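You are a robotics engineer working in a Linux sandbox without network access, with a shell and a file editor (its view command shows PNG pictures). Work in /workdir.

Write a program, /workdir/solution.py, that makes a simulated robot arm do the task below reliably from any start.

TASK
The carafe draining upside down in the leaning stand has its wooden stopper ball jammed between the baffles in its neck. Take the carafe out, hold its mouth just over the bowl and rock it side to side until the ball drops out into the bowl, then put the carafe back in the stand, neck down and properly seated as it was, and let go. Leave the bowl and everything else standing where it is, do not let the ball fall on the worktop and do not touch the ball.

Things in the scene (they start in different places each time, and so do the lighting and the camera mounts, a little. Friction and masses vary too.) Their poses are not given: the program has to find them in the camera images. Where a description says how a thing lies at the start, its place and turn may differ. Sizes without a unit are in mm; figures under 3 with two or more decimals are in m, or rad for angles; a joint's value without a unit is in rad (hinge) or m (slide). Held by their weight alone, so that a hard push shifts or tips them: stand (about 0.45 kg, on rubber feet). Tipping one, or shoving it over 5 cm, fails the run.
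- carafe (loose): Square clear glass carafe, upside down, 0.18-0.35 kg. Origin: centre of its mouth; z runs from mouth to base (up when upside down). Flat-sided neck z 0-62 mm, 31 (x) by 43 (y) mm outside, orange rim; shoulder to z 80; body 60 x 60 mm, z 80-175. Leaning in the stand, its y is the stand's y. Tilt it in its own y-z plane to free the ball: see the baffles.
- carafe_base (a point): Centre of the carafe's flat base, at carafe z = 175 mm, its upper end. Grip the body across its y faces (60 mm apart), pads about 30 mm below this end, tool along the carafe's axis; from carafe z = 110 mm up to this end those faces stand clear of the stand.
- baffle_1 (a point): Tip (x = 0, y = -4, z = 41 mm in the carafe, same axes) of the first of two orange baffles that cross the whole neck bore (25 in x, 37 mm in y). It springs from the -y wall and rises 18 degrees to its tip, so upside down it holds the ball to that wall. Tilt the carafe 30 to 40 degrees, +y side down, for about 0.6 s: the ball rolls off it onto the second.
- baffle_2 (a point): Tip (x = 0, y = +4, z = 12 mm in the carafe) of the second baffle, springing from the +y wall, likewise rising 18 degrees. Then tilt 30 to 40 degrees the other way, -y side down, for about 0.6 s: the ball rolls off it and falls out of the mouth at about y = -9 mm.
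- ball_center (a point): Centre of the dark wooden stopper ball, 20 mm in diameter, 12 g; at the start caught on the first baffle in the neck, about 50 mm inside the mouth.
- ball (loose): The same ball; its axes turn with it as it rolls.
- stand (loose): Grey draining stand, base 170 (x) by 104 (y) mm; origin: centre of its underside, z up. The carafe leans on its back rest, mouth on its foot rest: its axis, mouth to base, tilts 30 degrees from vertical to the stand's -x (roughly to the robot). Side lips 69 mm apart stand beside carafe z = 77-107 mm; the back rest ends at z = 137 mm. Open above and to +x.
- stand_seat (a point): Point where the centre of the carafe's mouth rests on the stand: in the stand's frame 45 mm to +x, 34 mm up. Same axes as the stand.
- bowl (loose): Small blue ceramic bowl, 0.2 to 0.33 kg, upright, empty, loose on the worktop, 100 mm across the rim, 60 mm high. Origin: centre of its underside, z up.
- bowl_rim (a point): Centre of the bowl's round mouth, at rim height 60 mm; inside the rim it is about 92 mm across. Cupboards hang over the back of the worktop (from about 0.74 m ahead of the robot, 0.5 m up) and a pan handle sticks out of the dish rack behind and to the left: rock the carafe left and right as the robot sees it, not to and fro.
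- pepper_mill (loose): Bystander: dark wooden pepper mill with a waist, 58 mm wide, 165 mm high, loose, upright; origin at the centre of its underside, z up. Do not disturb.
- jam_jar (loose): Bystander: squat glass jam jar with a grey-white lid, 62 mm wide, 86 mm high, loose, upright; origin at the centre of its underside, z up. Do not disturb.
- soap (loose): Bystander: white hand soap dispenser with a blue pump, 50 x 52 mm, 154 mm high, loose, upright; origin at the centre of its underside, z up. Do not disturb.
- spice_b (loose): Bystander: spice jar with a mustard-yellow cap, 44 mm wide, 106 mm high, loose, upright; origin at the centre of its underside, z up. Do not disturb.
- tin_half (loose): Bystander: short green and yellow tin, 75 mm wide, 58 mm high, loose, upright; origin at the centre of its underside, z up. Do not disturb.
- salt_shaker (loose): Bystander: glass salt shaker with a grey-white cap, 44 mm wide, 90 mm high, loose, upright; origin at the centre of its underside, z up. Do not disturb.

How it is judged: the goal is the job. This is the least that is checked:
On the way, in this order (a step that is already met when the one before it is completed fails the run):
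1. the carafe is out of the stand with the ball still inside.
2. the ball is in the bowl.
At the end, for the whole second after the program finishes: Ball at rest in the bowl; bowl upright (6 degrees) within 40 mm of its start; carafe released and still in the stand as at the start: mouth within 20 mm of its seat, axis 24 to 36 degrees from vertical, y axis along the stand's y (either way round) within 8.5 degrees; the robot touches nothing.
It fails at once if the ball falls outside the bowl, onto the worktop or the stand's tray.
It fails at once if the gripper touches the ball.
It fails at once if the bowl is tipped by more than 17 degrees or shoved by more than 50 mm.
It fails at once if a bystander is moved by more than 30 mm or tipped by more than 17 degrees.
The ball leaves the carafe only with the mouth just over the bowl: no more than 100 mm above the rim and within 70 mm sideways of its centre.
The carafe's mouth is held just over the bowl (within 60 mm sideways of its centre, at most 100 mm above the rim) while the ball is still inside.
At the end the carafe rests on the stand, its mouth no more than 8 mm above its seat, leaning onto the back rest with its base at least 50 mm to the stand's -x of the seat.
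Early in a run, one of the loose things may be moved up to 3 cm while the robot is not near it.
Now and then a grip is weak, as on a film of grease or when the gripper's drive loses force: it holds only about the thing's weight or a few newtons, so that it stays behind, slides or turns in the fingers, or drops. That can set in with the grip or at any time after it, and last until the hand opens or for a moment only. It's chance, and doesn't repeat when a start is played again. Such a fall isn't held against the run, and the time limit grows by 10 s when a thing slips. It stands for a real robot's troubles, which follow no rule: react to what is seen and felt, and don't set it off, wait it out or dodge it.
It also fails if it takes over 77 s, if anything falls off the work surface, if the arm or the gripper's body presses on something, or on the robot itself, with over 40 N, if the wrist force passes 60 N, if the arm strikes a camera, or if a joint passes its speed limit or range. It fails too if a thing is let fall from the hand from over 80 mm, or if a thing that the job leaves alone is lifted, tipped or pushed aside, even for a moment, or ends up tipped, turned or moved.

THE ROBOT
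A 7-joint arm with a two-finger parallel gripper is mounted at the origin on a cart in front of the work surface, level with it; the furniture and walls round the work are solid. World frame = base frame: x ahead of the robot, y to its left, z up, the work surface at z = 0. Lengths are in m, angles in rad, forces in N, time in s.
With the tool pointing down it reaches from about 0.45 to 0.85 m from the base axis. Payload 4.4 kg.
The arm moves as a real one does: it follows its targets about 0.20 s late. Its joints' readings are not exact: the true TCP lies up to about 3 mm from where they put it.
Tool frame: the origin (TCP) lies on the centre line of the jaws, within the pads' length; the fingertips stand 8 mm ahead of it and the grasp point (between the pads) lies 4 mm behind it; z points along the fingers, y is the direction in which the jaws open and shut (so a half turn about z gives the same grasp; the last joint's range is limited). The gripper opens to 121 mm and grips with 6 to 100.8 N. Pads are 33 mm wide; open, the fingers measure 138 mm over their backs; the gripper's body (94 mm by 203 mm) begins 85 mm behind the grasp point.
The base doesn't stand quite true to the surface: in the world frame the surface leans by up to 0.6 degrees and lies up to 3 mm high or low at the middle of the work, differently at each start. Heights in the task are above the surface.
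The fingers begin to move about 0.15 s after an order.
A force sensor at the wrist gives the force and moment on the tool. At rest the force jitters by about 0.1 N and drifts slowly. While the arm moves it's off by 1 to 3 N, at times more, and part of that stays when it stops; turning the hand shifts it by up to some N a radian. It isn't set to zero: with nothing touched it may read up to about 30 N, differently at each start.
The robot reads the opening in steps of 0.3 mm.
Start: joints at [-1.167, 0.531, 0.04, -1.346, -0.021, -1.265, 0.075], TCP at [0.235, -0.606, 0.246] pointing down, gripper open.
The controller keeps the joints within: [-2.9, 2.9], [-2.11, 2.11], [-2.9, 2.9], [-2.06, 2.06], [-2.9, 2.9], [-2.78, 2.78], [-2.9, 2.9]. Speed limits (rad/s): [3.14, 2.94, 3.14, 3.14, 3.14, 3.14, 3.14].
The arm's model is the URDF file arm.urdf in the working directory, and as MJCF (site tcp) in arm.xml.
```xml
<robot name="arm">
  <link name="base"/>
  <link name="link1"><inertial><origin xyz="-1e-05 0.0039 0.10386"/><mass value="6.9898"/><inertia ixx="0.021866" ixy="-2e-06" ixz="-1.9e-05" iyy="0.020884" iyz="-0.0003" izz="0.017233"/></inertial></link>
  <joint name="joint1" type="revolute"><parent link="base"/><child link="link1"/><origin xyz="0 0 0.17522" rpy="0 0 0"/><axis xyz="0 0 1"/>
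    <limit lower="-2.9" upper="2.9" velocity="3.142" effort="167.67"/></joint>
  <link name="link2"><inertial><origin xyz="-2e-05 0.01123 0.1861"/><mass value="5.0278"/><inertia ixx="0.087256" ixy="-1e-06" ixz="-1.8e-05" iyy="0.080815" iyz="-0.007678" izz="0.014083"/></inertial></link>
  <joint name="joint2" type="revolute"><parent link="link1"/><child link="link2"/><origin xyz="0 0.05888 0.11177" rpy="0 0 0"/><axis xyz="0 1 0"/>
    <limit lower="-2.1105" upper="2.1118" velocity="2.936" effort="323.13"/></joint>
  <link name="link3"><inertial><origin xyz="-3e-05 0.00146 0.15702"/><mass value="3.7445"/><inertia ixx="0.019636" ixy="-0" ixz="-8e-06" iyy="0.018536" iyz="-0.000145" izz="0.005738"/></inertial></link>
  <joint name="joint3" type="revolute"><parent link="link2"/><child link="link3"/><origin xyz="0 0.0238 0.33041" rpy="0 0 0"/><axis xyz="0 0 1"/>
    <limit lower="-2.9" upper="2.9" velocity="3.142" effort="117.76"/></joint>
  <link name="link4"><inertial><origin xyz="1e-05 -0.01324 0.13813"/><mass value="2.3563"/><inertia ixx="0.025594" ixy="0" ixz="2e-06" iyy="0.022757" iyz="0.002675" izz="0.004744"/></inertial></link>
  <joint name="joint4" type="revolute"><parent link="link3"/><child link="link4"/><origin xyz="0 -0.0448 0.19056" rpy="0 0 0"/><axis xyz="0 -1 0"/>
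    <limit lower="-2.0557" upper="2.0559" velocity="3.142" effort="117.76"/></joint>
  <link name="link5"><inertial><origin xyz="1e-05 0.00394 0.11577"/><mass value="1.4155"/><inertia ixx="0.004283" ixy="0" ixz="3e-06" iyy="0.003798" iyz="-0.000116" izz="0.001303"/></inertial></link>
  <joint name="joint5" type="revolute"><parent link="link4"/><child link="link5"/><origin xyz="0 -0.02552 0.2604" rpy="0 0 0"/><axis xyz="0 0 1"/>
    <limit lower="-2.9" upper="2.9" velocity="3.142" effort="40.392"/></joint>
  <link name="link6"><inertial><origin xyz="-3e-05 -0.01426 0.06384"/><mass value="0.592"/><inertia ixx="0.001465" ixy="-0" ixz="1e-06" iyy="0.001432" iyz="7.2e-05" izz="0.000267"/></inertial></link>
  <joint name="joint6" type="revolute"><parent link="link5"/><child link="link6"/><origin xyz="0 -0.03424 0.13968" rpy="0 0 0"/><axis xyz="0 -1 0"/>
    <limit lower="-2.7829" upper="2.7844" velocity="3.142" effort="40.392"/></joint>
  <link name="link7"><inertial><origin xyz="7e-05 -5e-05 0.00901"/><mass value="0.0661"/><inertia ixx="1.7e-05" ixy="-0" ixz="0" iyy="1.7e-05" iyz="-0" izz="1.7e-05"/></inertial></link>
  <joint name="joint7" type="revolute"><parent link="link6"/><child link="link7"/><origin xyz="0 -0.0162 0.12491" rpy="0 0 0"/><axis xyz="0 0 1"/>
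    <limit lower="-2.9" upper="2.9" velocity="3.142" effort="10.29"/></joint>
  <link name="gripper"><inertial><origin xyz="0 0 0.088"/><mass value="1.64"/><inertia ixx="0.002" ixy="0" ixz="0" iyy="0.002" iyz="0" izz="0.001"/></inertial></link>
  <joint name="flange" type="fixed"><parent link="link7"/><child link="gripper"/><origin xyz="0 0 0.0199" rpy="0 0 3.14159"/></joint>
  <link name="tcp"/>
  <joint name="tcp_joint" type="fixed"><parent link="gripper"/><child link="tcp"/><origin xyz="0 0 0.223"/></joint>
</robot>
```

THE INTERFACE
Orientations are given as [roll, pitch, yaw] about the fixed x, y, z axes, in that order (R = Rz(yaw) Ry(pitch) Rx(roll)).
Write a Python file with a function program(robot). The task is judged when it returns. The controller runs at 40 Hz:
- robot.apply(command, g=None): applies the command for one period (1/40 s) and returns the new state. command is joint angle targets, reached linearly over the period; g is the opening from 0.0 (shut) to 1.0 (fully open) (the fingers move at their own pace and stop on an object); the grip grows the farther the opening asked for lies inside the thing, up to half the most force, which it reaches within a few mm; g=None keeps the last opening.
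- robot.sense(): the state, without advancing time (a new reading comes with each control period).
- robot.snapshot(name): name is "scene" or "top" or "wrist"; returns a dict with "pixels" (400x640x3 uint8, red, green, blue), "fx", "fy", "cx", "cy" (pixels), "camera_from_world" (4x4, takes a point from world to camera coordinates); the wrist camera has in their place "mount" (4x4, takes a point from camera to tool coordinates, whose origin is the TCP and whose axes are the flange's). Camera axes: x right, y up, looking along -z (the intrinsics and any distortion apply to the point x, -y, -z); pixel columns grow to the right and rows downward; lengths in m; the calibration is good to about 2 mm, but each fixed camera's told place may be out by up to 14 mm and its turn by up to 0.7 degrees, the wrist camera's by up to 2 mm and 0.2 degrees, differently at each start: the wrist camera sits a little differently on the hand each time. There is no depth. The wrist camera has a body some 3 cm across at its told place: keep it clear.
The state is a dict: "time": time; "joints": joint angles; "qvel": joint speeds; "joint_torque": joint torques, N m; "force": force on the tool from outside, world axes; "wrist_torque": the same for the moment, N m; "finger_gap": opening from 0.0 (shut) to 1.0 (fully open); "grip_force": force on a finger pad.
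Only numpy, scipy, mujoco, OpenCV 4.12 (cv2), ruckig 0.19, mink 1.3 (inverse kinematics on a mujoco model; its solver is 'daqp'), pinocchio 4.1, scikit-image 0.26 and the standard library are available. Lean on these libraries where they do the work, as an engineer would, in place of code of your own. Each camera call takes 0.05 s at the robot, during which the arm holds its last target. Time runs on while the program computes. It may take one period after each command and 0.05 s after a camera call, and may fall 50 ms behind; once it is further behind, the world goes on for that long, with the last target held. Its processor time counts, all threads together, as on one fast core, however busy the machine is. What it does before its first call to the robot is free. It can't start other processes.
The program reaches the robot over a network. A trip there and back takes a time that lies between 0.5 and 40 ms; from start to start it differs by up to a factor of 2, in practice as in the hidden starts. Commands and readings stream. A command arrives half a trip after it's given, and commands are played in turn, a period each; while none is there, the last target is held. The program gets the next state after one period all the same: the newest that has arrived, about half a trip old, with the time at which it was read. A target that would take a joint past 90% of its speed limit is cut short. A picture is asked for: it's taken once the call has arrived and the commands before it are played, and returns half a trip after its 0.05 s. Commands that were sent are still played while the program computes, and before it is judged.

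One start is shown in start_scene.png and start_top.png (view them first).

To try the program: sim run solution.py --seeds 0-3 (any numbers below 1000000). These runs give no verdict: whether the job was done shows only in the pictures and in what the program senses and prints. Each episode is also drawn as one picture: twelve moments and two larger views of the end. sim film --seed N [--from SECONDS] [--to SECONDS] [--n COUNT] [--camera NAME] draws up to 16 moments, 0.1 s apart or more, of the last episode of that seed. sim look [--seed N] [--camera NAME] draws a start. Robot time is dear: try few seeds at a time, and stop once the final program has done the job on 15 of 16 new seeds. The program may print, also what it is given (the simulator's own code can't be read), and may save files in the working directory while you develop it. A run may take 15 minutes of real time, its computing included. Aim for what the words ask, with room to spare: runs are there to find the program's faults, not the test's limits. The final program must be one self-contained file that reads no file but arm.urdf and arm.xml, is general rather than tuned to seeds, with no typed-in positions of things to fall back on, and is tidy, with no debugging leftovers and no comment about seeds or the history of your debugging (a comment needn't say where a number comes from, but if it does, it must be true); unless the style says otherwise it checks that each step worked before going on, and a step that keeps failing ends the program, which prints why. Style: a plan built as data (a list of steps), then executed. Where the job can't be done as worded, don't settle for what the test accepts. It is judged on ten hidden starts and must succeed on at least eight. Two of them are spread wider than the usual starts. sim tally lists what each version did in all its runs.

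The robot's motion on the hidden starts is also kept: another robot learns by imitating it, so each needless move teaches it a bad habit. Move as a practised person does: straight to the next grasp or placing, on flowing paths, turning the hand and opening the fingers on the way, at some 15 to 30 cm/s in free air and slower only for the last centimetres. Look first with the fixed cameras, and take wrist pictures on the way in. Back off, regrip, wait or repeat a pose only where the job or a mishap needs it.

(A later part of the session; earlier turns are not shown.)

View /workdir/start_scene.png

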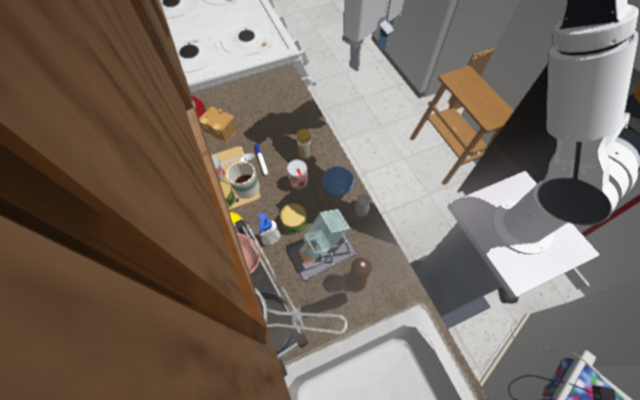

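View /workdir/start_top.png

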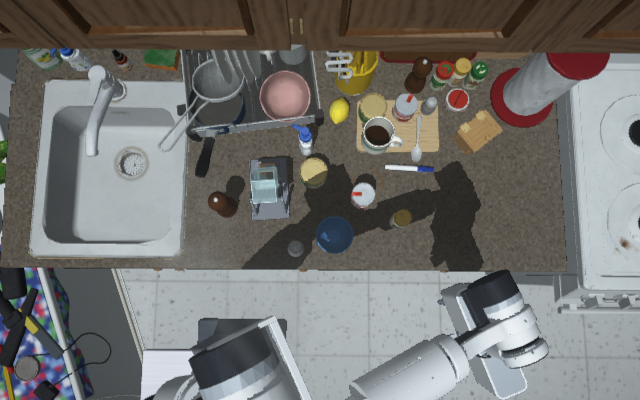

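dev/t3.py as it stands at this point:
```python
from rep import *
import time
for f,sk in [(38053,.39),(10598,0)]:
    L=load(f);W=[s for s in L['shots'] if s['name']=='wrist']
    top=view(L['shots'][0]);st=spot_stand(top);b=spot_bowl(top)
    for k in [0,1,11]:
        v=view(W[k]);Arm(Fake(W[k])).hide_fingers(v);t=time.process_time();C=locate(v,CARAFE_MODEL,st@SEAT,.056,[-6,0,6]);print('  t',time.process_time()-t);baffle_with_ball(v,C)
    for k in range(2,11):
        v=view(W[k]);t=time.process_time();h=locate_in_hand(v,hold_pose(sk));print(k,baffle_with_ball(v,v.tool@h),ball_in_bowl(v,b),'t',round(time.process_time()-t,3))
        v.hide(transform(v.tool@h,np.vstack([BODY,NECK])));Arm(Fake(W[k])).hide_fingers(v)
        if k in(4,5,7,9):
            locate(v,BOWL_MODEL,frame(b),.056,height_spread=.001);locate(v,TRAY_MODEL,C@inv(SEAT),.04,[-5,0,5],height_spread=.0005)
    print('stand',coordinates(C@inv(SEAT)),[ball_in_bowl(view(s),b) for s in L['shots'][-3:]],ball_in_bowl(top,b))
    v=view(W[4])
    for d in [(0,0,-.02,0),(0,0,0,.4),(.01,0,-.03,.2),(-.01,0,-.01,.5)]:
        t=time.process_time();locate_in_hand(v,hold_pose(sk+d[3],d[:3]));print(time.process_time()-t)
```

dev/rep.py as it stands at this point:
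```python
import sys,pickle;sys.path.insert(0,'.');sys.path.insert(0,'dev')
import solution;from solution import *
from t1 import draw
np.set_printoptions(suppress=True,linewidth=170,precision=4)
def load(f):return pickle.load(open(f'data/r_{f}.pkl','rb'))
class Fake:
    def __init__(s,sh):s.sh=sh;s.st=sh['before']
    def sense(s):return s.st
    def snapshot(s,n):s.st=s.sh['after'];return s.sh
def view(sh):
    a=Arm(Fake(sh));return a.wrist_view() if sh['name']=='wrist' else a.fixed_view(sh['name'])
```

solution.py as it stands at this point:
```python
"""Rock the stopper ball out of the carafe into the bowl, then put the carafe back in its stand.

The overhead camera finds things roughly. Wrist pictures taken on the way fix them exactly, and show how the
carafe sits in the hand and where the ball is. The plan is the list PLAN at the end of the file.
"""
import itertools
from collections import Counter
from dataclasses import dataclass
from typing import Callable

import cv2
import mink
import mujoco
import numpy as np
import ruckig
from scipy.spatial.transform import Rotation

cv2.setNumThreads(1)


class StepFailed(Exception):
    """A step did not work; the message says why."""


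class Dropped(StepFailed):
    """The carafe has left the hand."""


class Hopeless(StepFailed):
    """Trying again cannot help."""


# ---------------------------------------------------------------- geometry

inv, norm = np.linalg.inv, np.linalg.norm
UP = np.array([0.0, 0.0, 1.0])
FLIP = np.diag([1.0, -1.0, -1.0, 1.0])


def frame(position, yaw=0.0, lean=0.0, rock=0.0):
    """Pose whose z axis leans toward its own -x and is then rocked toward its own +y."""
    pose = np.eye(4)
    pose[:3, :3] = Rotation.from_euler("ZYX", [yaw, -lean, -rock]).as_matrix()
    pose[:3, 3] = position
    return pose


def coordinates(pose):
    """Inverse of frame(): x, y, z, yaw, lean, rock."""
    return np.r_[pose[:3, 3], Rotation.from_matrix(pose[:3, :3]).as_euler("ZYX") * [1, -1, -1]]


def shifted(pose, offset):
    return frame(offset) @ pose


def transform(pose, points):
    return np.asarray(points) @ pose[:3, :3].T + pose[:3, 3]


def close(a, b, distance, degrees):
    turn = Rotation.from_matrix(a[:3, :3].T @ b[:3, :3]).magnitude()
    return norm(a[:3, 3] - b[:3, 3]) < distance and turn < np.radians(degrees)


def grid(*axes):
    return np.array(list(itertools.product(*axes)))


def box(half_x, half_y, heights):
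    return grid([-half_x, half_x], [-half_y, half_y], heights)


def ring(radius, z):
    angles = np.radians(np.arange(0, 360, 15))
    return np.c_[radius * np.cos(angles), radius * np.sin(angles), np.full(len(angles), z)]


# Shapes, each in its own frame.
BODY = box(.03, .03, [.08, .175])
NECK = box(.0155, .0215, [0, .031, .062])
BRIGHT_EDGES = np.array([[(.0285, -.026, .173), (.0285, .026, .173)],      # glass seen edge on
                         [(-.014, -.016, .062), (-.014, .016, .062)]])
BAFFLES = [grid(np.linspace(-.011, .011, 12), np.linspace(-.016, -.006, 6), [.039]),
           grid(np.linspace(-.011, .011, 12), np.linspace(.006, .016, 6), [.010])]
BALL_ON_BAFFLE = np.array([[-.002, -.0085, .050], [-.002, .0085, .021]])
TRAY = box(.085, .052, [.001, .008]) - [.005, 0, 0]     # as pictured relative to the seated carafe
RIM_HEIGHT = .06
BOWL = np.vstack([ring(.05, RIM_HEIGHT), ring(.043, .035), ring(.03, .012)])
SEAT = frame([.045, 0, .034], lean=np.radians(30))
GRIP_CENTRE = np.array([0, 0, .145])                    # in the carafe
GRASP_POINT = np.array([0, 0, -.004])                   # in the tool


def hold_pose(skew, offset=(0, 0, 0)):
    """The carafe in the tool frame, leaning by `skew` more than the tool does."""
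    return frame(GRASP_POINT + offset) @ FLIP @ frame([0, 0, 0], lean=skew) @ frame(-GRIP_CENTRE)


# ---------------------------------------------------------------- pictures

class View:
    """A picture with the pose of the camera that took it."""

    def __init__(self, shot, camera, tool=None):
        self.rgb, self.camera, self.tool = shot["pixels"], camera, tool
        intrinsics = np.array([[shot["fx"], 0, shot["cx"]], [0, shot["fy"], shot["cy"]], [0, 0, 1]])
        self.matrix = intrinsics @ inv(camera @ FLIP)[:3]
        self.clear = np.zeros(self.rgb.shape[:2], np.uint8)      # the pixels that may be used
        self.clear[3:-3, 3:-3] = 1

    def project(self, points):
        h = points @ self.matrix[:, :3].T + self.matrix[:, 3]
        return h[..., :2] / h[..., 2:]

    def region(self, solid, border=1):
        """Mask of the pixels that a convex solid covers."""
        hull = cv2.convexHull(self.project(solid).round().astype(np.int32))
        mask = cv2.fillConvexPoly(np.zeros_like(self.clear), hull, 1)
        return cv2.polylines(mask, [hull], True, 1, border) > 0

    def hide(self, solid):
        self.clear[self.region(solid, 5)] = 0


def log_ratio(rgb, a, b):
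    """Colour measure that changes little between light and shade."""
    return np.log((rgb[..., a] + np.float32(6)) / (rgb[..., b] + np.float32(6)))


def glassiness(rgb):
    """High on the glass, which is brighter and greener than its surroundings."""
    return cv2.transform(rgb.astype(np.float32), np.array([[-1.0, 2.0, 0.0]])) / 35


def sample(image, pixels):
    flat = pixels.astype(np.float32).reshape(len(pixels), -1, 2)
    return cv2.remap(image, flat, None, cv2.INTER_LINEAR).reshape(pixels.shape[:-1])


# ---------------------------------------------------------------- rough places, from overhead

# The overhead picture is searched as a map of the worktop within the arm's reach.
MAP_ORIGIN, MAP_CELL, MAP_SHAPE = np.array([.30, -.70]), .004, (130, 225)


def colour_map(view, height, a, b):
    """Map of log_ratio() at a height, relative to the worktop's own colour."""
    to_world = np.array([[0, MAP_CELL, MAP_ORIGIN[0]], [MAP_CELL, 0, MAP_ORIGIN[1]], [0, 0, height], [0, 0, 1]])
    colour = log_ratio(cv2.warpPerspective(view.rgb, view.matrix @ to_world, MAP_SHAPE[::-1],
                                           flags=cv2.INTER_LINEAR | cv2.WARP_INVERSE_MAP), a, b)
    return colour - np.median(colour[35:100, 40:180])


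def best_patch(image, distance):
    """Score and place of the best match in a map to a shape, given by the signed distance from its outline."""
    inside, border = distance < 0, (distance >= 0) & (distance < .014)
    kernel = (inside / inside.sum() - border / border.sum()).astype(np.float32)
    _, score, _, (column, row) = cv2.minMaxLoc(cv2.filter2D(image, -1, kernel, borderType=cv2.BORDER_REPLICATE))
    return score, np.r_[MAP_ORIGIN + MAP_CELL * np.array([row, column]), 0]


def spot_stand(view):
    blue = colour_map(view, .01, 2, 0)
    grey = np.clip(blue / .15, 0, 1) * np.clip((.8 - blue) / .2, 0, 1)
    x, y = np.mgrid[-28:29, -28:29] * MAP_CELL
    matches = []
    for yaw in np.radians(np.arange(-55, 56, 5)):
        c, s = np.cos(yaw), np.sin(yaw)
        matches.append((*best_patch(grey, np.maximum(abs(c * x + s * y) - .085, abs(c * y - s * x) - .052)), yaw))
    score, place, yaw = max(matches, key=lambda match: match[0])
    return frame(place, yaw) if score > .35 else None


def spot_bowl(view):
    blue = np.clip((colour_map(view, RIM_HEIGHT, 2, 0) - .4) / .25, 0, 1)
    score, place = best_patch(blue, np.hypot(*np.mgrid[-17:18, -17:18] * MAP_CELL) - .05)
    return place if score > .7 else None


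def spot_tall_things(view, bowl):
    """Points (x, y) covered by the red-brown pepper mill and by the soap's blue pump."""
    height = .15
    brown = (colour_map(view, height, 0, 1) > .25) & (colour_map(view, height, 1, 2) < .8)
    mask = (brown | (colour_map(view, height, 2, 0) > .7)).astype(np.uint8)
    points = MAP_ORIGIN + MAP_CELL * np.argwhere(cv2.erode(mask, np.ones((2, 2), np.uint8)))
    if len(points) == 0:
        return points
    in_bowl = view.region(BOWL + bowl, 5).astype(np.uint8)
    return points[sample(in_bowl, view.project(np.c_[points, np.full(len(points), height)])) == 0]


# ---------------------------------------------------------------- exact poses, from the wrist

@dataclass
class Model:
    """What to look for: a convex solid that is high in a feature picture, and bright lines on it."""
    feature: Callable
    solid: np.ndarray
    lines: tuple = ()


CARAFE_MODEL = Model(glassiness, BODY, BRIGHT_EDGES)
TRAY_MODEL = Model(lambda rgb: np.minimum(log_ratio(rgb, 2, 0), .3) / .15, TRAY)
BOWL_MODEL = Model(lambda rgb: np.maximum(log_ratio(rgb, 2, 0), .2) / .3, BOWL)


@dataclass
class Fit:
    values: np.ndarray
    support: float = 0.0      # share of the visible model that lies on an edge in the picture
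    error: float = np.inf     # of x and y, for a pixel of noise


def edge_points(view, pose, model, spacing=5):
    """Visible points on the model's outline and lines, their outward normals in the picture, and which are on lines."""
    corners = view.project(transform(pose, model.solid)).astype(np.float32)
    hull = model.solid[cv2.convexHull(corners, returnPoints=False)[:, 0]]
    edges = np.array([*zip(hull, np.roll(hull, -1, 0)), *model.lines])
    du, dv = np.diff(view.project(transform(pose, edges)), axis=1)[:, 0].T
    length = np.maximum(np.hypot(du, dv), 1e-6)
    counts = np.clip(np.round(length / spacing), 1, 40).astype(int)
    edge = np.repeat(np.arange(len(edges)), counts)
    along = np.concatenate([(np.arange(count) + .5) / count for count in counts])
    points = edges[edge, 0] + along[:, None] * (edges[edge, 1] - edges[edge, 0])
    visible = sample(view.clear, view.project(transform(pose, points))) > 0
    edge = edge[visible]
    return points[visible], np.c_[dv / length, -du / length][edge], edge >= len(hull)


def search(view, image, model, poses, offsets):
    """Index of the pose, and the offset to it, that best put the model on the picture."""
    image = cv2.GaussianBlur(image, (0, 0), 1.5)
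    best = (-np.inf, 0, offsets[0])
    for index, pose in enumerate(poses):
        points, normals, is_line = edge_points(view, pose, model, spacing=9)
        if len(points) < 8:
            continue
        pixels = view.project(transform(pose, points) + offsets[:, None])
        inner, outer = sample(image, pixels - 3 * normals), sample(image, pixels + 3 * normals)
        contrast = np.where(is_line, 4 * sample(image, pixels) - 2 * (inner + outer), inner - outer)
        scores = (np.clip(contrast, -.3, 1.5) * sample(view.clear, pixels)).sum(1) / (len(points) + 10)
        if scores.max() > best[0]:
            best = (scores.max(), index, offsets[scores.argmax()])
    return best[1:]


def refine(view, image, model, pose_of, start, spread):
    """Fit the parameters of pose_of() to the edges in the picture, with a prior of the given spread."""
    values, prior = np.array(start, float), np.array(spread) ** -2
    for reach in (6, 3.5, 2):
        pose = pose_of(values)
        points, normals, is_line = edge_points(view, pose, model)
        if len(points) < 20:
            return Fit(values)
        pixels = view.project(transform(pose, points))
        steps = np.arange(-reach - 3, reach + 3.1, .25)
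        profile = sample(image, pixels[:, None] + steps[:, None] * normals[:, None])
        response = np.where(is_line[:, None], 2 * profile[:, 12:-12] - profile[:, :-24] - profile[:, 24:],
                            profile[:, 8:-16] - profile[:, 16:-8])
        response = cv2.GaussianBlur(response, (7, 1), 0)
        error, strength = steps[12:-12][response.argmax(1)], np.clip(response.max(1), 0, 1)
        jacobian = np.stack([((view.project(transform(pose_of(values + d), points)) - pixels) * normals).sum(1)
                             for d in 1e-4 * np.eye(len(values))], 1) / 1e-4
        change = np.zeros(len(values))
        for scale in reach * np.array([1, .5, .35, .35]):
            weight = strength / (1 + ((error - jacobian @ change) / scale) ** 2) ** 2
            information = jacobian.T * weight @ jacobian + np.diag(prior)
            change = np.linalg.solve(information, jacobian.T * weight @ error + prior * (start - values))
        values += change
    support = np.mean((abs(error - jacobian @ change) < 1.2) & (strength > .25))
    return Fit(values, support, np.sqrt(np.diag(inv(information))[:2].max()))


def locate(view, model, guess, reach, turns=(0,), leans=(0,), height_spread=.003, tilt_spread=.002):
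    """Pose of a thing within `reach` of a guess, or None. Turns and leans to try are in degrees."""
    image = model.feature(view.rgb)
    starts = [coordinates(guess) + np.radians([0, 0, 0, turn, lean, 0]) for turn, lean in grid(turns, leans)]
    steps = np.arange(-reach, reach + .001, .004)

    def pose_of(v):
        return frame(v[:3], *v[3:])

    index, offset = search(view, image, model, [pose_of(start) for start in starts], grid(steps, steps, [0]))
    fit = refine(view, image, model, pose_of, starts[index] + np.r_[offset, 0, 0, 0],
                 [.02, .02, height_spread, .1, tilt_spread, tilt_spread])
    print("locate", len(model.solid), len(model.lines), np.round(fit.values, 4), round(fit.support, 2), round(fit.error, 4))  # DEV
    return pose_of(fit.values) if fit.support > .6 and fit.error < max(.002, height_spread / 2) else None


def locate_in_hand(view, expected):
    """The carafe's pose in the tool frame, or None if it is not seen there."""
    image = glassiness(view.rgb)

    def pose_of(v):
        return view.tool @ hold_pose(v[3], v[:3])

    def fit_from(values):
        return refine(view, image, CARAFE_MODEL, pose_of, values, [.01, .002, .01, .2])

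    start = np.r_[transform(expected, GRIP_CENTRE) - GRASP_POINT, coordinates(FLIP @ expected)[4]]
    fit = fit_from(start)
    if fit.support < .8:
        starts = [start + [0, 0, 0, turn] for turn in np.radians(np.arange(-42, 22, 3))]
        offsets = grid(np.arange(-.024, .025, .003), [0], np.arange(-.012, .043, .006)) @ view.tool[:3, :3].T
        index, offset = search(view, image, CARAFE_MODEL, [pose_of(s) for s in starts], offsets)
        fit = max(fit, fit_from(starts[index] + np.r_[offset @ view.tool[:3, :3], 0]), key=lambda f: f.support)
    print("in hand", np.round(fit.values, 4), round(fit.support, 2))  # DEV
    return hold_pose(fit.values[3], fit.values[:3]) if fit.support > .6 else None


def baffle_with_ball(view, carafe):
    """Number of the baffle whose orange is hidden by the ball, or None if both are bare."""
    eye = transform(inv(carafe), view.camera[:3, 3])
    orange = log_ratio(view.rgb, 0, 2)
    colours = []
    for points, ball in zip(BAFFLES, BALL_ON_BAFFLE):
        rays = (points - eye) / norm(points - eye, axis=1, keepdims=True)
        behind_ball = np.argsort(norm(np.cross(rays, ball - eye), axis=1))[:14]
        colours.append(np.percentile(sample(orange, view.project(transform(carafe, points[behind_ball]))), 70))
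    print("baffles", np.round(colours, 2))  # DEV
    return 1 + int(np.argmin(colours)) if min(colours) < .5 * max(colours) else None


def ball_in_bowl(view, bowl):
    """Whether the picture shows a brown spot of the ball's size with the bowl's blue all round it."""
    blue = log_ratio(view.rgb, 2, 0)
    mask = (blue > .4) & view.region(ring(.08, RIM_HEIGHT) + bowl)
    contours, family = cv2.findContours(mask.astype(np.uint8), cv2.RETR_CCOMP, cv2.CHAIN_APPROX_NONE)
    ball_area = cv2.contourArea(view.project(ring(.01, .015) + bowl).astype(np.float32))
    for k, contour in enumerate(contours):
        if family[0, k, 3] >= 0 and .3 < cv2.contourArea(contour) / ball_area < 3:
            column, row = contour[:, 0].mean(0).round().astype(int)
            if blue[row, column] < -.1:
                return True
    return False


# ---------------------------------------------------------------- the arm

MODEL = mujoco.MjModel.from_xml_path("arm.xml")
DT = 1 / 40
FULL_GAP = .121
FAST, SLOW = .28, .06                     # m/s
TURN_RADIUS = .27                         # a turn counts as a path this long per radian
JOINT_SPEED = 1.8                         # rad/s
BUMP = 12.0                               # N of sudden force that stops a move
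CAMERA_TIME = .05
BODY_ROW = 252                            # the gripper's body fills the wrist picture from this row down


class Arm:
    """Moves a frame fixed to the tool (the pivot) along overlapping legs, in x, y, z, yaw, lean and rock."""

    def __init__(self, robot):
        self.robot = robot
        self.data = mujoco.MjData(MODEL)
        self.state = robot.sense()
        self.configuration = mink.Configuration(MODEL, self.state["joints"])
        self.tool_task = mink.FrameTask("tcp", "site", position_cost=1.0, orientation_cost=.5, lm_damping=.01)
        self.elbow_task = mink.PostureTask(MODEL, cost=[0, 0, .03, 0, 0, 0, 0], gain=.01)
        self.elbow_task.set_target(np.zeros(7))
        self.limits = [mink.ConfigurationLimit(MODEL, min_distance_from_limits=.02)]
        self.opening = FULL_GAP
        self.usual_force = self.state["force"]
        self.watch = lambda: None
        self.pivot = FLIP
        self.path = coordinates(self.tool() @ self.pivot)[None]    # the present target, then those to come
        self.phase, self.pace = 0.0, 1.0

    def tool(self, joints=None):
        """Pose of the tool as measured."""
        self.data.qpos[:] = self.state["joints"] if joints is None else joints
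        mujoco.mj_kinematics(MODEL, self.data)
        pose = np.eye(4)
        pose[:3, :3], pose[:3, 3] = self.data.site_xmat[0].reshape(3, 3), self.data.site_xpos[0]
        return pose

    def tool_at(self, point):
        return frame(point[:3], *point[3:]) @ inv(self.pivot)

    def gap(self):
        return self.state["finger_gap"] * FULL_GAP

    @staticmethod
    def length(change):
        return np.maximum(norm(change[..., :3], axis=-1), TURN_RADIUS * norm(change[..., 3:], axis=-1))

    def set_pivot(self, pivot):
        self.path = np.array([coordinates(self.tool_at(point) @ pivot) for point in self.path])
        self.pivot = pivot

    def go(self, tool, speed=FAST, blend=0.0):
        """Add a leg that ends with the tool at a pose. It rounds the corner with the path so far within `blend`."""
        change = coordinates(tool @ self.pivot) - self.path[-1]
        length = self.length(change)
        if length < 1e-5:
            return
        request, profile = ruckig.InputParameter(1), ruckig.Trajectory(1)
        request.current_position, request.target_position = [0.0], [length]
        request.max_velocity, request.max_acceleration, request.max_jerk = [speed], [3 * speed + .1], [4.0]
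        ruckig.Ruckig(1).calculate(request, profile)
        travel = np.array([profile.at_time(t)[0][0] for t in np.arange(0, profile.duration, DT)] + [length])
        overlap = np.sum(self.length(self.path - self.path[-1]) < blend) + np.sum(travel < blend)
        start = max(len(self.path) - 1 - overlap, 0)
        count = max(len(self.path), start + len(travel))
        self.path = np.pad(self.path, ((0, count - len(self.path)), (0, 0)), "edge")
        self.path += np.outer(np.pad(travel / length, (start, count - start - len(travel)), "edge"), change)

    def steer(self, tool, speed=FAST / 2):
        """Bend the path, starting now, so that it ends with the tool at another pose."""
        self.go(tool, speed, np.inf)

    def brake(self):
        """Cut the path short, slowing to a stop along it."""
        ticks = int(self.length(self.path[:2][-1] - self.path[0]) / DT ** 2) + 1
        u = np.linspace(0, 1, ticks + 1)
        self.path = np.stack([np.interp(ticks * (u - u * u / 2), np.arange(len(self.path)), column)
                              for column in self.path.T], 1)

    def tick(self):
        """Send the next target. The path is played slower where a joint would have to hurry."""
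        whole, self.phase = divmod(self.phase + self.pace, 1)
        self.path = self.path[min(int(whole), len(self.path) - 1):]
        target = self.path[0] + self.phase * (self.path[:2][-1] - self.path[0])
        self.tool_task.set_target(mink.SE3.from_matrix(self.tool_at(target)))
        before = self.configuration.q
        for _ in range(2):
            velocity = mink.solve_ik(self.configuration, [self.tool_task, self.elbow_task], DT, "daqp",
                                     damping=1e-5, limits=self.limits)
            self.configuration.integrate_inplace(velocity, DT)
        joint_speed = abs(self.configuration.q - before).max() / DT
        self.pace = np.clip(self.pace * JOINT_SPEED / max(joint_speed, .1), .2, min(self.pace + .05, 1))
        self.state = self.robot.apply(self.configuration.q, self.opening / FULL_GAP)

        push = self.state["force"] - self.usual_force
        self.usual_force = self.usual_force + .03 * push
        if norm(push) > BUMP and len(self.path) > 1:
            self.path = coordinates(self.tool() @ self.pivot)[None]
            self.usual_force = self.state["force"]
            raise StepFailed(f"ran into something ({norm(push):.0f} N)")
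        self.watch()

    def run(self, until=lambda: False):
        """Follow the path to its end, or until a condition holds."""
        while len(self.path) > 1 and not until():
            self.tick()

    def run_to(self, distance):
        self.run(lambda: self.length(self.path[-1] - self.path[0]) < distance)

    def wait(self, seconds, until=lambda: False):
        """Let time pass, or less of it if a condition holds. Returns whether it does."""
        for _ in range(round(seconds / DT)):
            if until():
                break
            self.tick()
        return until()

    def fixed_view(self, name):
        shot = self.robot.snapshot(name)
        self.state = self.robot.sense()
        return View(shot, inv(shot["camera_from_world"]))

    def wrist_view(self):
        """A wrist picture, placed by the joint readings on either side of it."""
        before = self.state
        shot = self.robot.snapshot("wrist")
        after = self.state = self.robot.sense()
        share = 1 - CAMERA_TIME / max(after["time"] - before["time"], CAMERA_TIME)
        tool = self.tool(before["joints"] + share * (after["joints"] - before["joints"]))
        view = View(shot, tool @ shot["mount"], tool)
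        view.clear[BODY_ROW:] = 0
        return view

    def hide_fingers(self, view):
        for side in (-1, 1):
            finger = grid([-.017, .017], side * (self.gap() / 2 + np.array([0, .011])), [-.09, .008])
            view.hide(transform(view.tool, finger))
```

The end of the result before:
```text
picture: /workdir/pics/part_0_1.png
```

```bash
cd /workdir; python3 - <<'E'
import re
s=open('solution.py').read()
a=s.index('def baffle_with_ball');b=s.index('def ball_in_bowl')
s=s[:a]+'''def baffle_with_ball(view, carafe):
    """Number of the baffle on which the ball shows as a dark disc, or None."""
    brightness = np.log(view.rgb[..., 0] + np.float32(1) + view.rgb[..., 1])
    round_ball = ring(1, 0) @ view.camera[:3, :3].T
    scores = []
    for place in BALL_ON_BAFFLE:
        centres = transform(carafe, place + grid(np.linspace(-.003, .005, 9), np.linspace(-.002, .002, 5), [0]))
        inner, outer = (sample(brightness, view.project(centres[:, None] + radius * round_ball))
                        for radius in (.0085, .0115))
        scores.append(np.clip(outer - inner, -.08, .08).mean(1).max())
    print("baffles", np.round(scores, 3))  # DEV
    return 1 + int(np.argmax(scores)) if max(scores) > .045 else None


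'''+s[b:]
a=s.index('BAFFLES = [');b=s.index('BALL_ON_BAFFLE =')
s=s[:a]+s[b:]
s=s.replace("scores = (np.clip(contrast, -.3, 1.5) * sample(view.clear, pixels)).sum(1) / (len(points) + 10)","scores = ((np.clip(contrast, -.3, 1.3) - .3) * sample(view.clear, pixels)).sum(1)")
open('solution.py','w').write(s)
E
python3 dev/t3.py | grep -v '^locate\|^  t'
cat > dev/t4.py <<'E'
from rep import *
for f in sys.argv[1:]:
    L=load(f);b=spot_bowl(view(L['shots'][0]))
    for s in L['shots'][-5:]:
        v=view(s);m=v.region(ring(.035,.03)+b)&(log_ratio(v.rgb,2,0)<-.4)
        if m.sum():
            u=np.argwhere(m).mean(0)[::-1];H=v.matrix@np.array([[1,0,0],[0,1,0],[0,0,.016],[0,0,1]]);p=inv(H)@[*u,1];print(s['name'],s['after']['time'],m.sum(),p[:2]/p[2])
E
python3 dev/t4.py 38053 10598
```

View /workdir/pics/part_0_1.png

```text
baffles [ 0.07  -0.016]
baffles [ 0.08  -0.005]
baffles [ 0.047 -0.007]
in hand [ 0.0002 -0.0004 -0.0007  0.4214] 0.88
baffles [0.08  0.019]
2 1 False t 0.017
in hand [ 0.0002 -0.0005 -0.0011  0.4184] 0.96
baffles [0.08 0.02]
3 1 False t 0.017
in hand [ 0.0002 -0.0004 -0.0008  0.4198] 0.88
baffles [0.08  0.015]
4 1 False t 0.017
in hand [ 0.0003 -0.0003 -0.0011  0.4184] 0.81
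baffles [0.046 0.065]
5 2 False t 0.017
in hand [ 0.0003 -0.0003 -0.0009  0.4194] 0.83
baffles [0.048 0.067]
6 2 False t 0.017
in hand [ 0.0004 -0.0006 -0.0016  0.4126] 0.97
baffles [0.05  0.017]
7 1 False t 0.017
in hand [ 0.0004 -0.0006 -0.0014  0.4121] 0.98
baffles [0.051 0.02 ]
8 1 False t 0.017
in hand [ 0.0003 -0.0006 -0.0011  0.4174] 0.96
baffles [0.047 0.013]
9 1 True t 0.017
in hand [ 0.0002 -0.0004 -0.001   0.4178] 0.89
baffles [0.05  0.019]
10 1 False t 0.017
stand [ 0.5106 -0.144   0.0002 -0.3809  0.0011 -0.0002] [True, True, True] False
in hand [ 0.0002 -0.0004 -0.0007  0.4204] 0.88
0.06855576000000019
in hand [ 0.0002 -0.0004 -0.0005  0.4211] 0.88
0.06940934999999993
in hand [ 0.0002 -0.0004 -0.0005  0.4213] 0.88
0.07158755999999977
in hand [ 0.0052 -0.0005  0.0123  0.3034] 0.75
0.06427022000000004
baffles [0.079 0.023]
baffles [0.08 0.02]
baffles [0.029 0.012]
in hand [-0.0001 -0.002   0.0001 -0.0047] 0.97
baffles [0.06  0.029]
2 1 False t 0.016
in hand [-0.0001 -0.002   0.0001 -0.0059] 0.99
baffles [0.06  0.031]
3 1 False t 0.016
in hand [-0.0001 -0.0021  0.     -0.0034] 0.97
baffles [0.059 0.034]
4 1 False t 0.017
in hand [-0.0001 -0.0019 -0.0001 -0.0016] 0.9
baffles [0.008 0.049]
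5 2 False t 0.017
in hand [-0.0001 -0.0019 -0.     -0.0013] 0.91
baffles [0.006 0.051]
6 2 False t 0.017
in hand [-0.     -0.0022 -0.0004 -0.0029] 0.96
baffles [0.017 0.029]
7 None False t 0.016
in hand [ 0.     -0.0022 -0.0004 -0.0018] 0.94
baffles [0.015 0.027]
8 None False t 0.017
in hand [-0.0001 -0.002  -0.     -0.0062] 0.92
baffles [0.038 0.035]
9 None True t 0.017
in hand [-0.0001 -0.002   0.0002 -0.0044] 0.97
baffles [0.02 0.03]
10 None False t 0.017
stand [ 0.5253 -0.4353 -0.0043  0.3559 -0.0003  0.    ] [True, True, True] False
in hand [-0.0001 -0.002   0.0002 -0.0029] 0.97
0.06691632900000011
in hand [-0.0001 -0.0021  0.     -0.0034] 0.97
0.06677098000000026
in hand [-0.0001 -0.002   0.0001 -0.0031] 0.97
0.07166642000000012
in hand [-0.0001 -0.0021  0.     -0.0032] 0.97
0.06363302000000015
wrist 10.8917 161 [ 0.619  -0.3398]
wrist 12.5833 226 [ 0.6177 -0.3456]
wrist 14.05 195 [ 0.6202 -0.3475]
top 14.1083 29 [ 0.6275 -0.3486]
scene 14.175 11 [ 0.6091 -0.3494]
wrist 11.9917 102 [ 0.4559 -0.052 ]
wrist 15.125 131 [ 0.4541 -0.0493]
top 15.1917 32 [ 0.4494 -0.035 ]
scene 15.2583 6 [ 0.4656 -0.0501]
```

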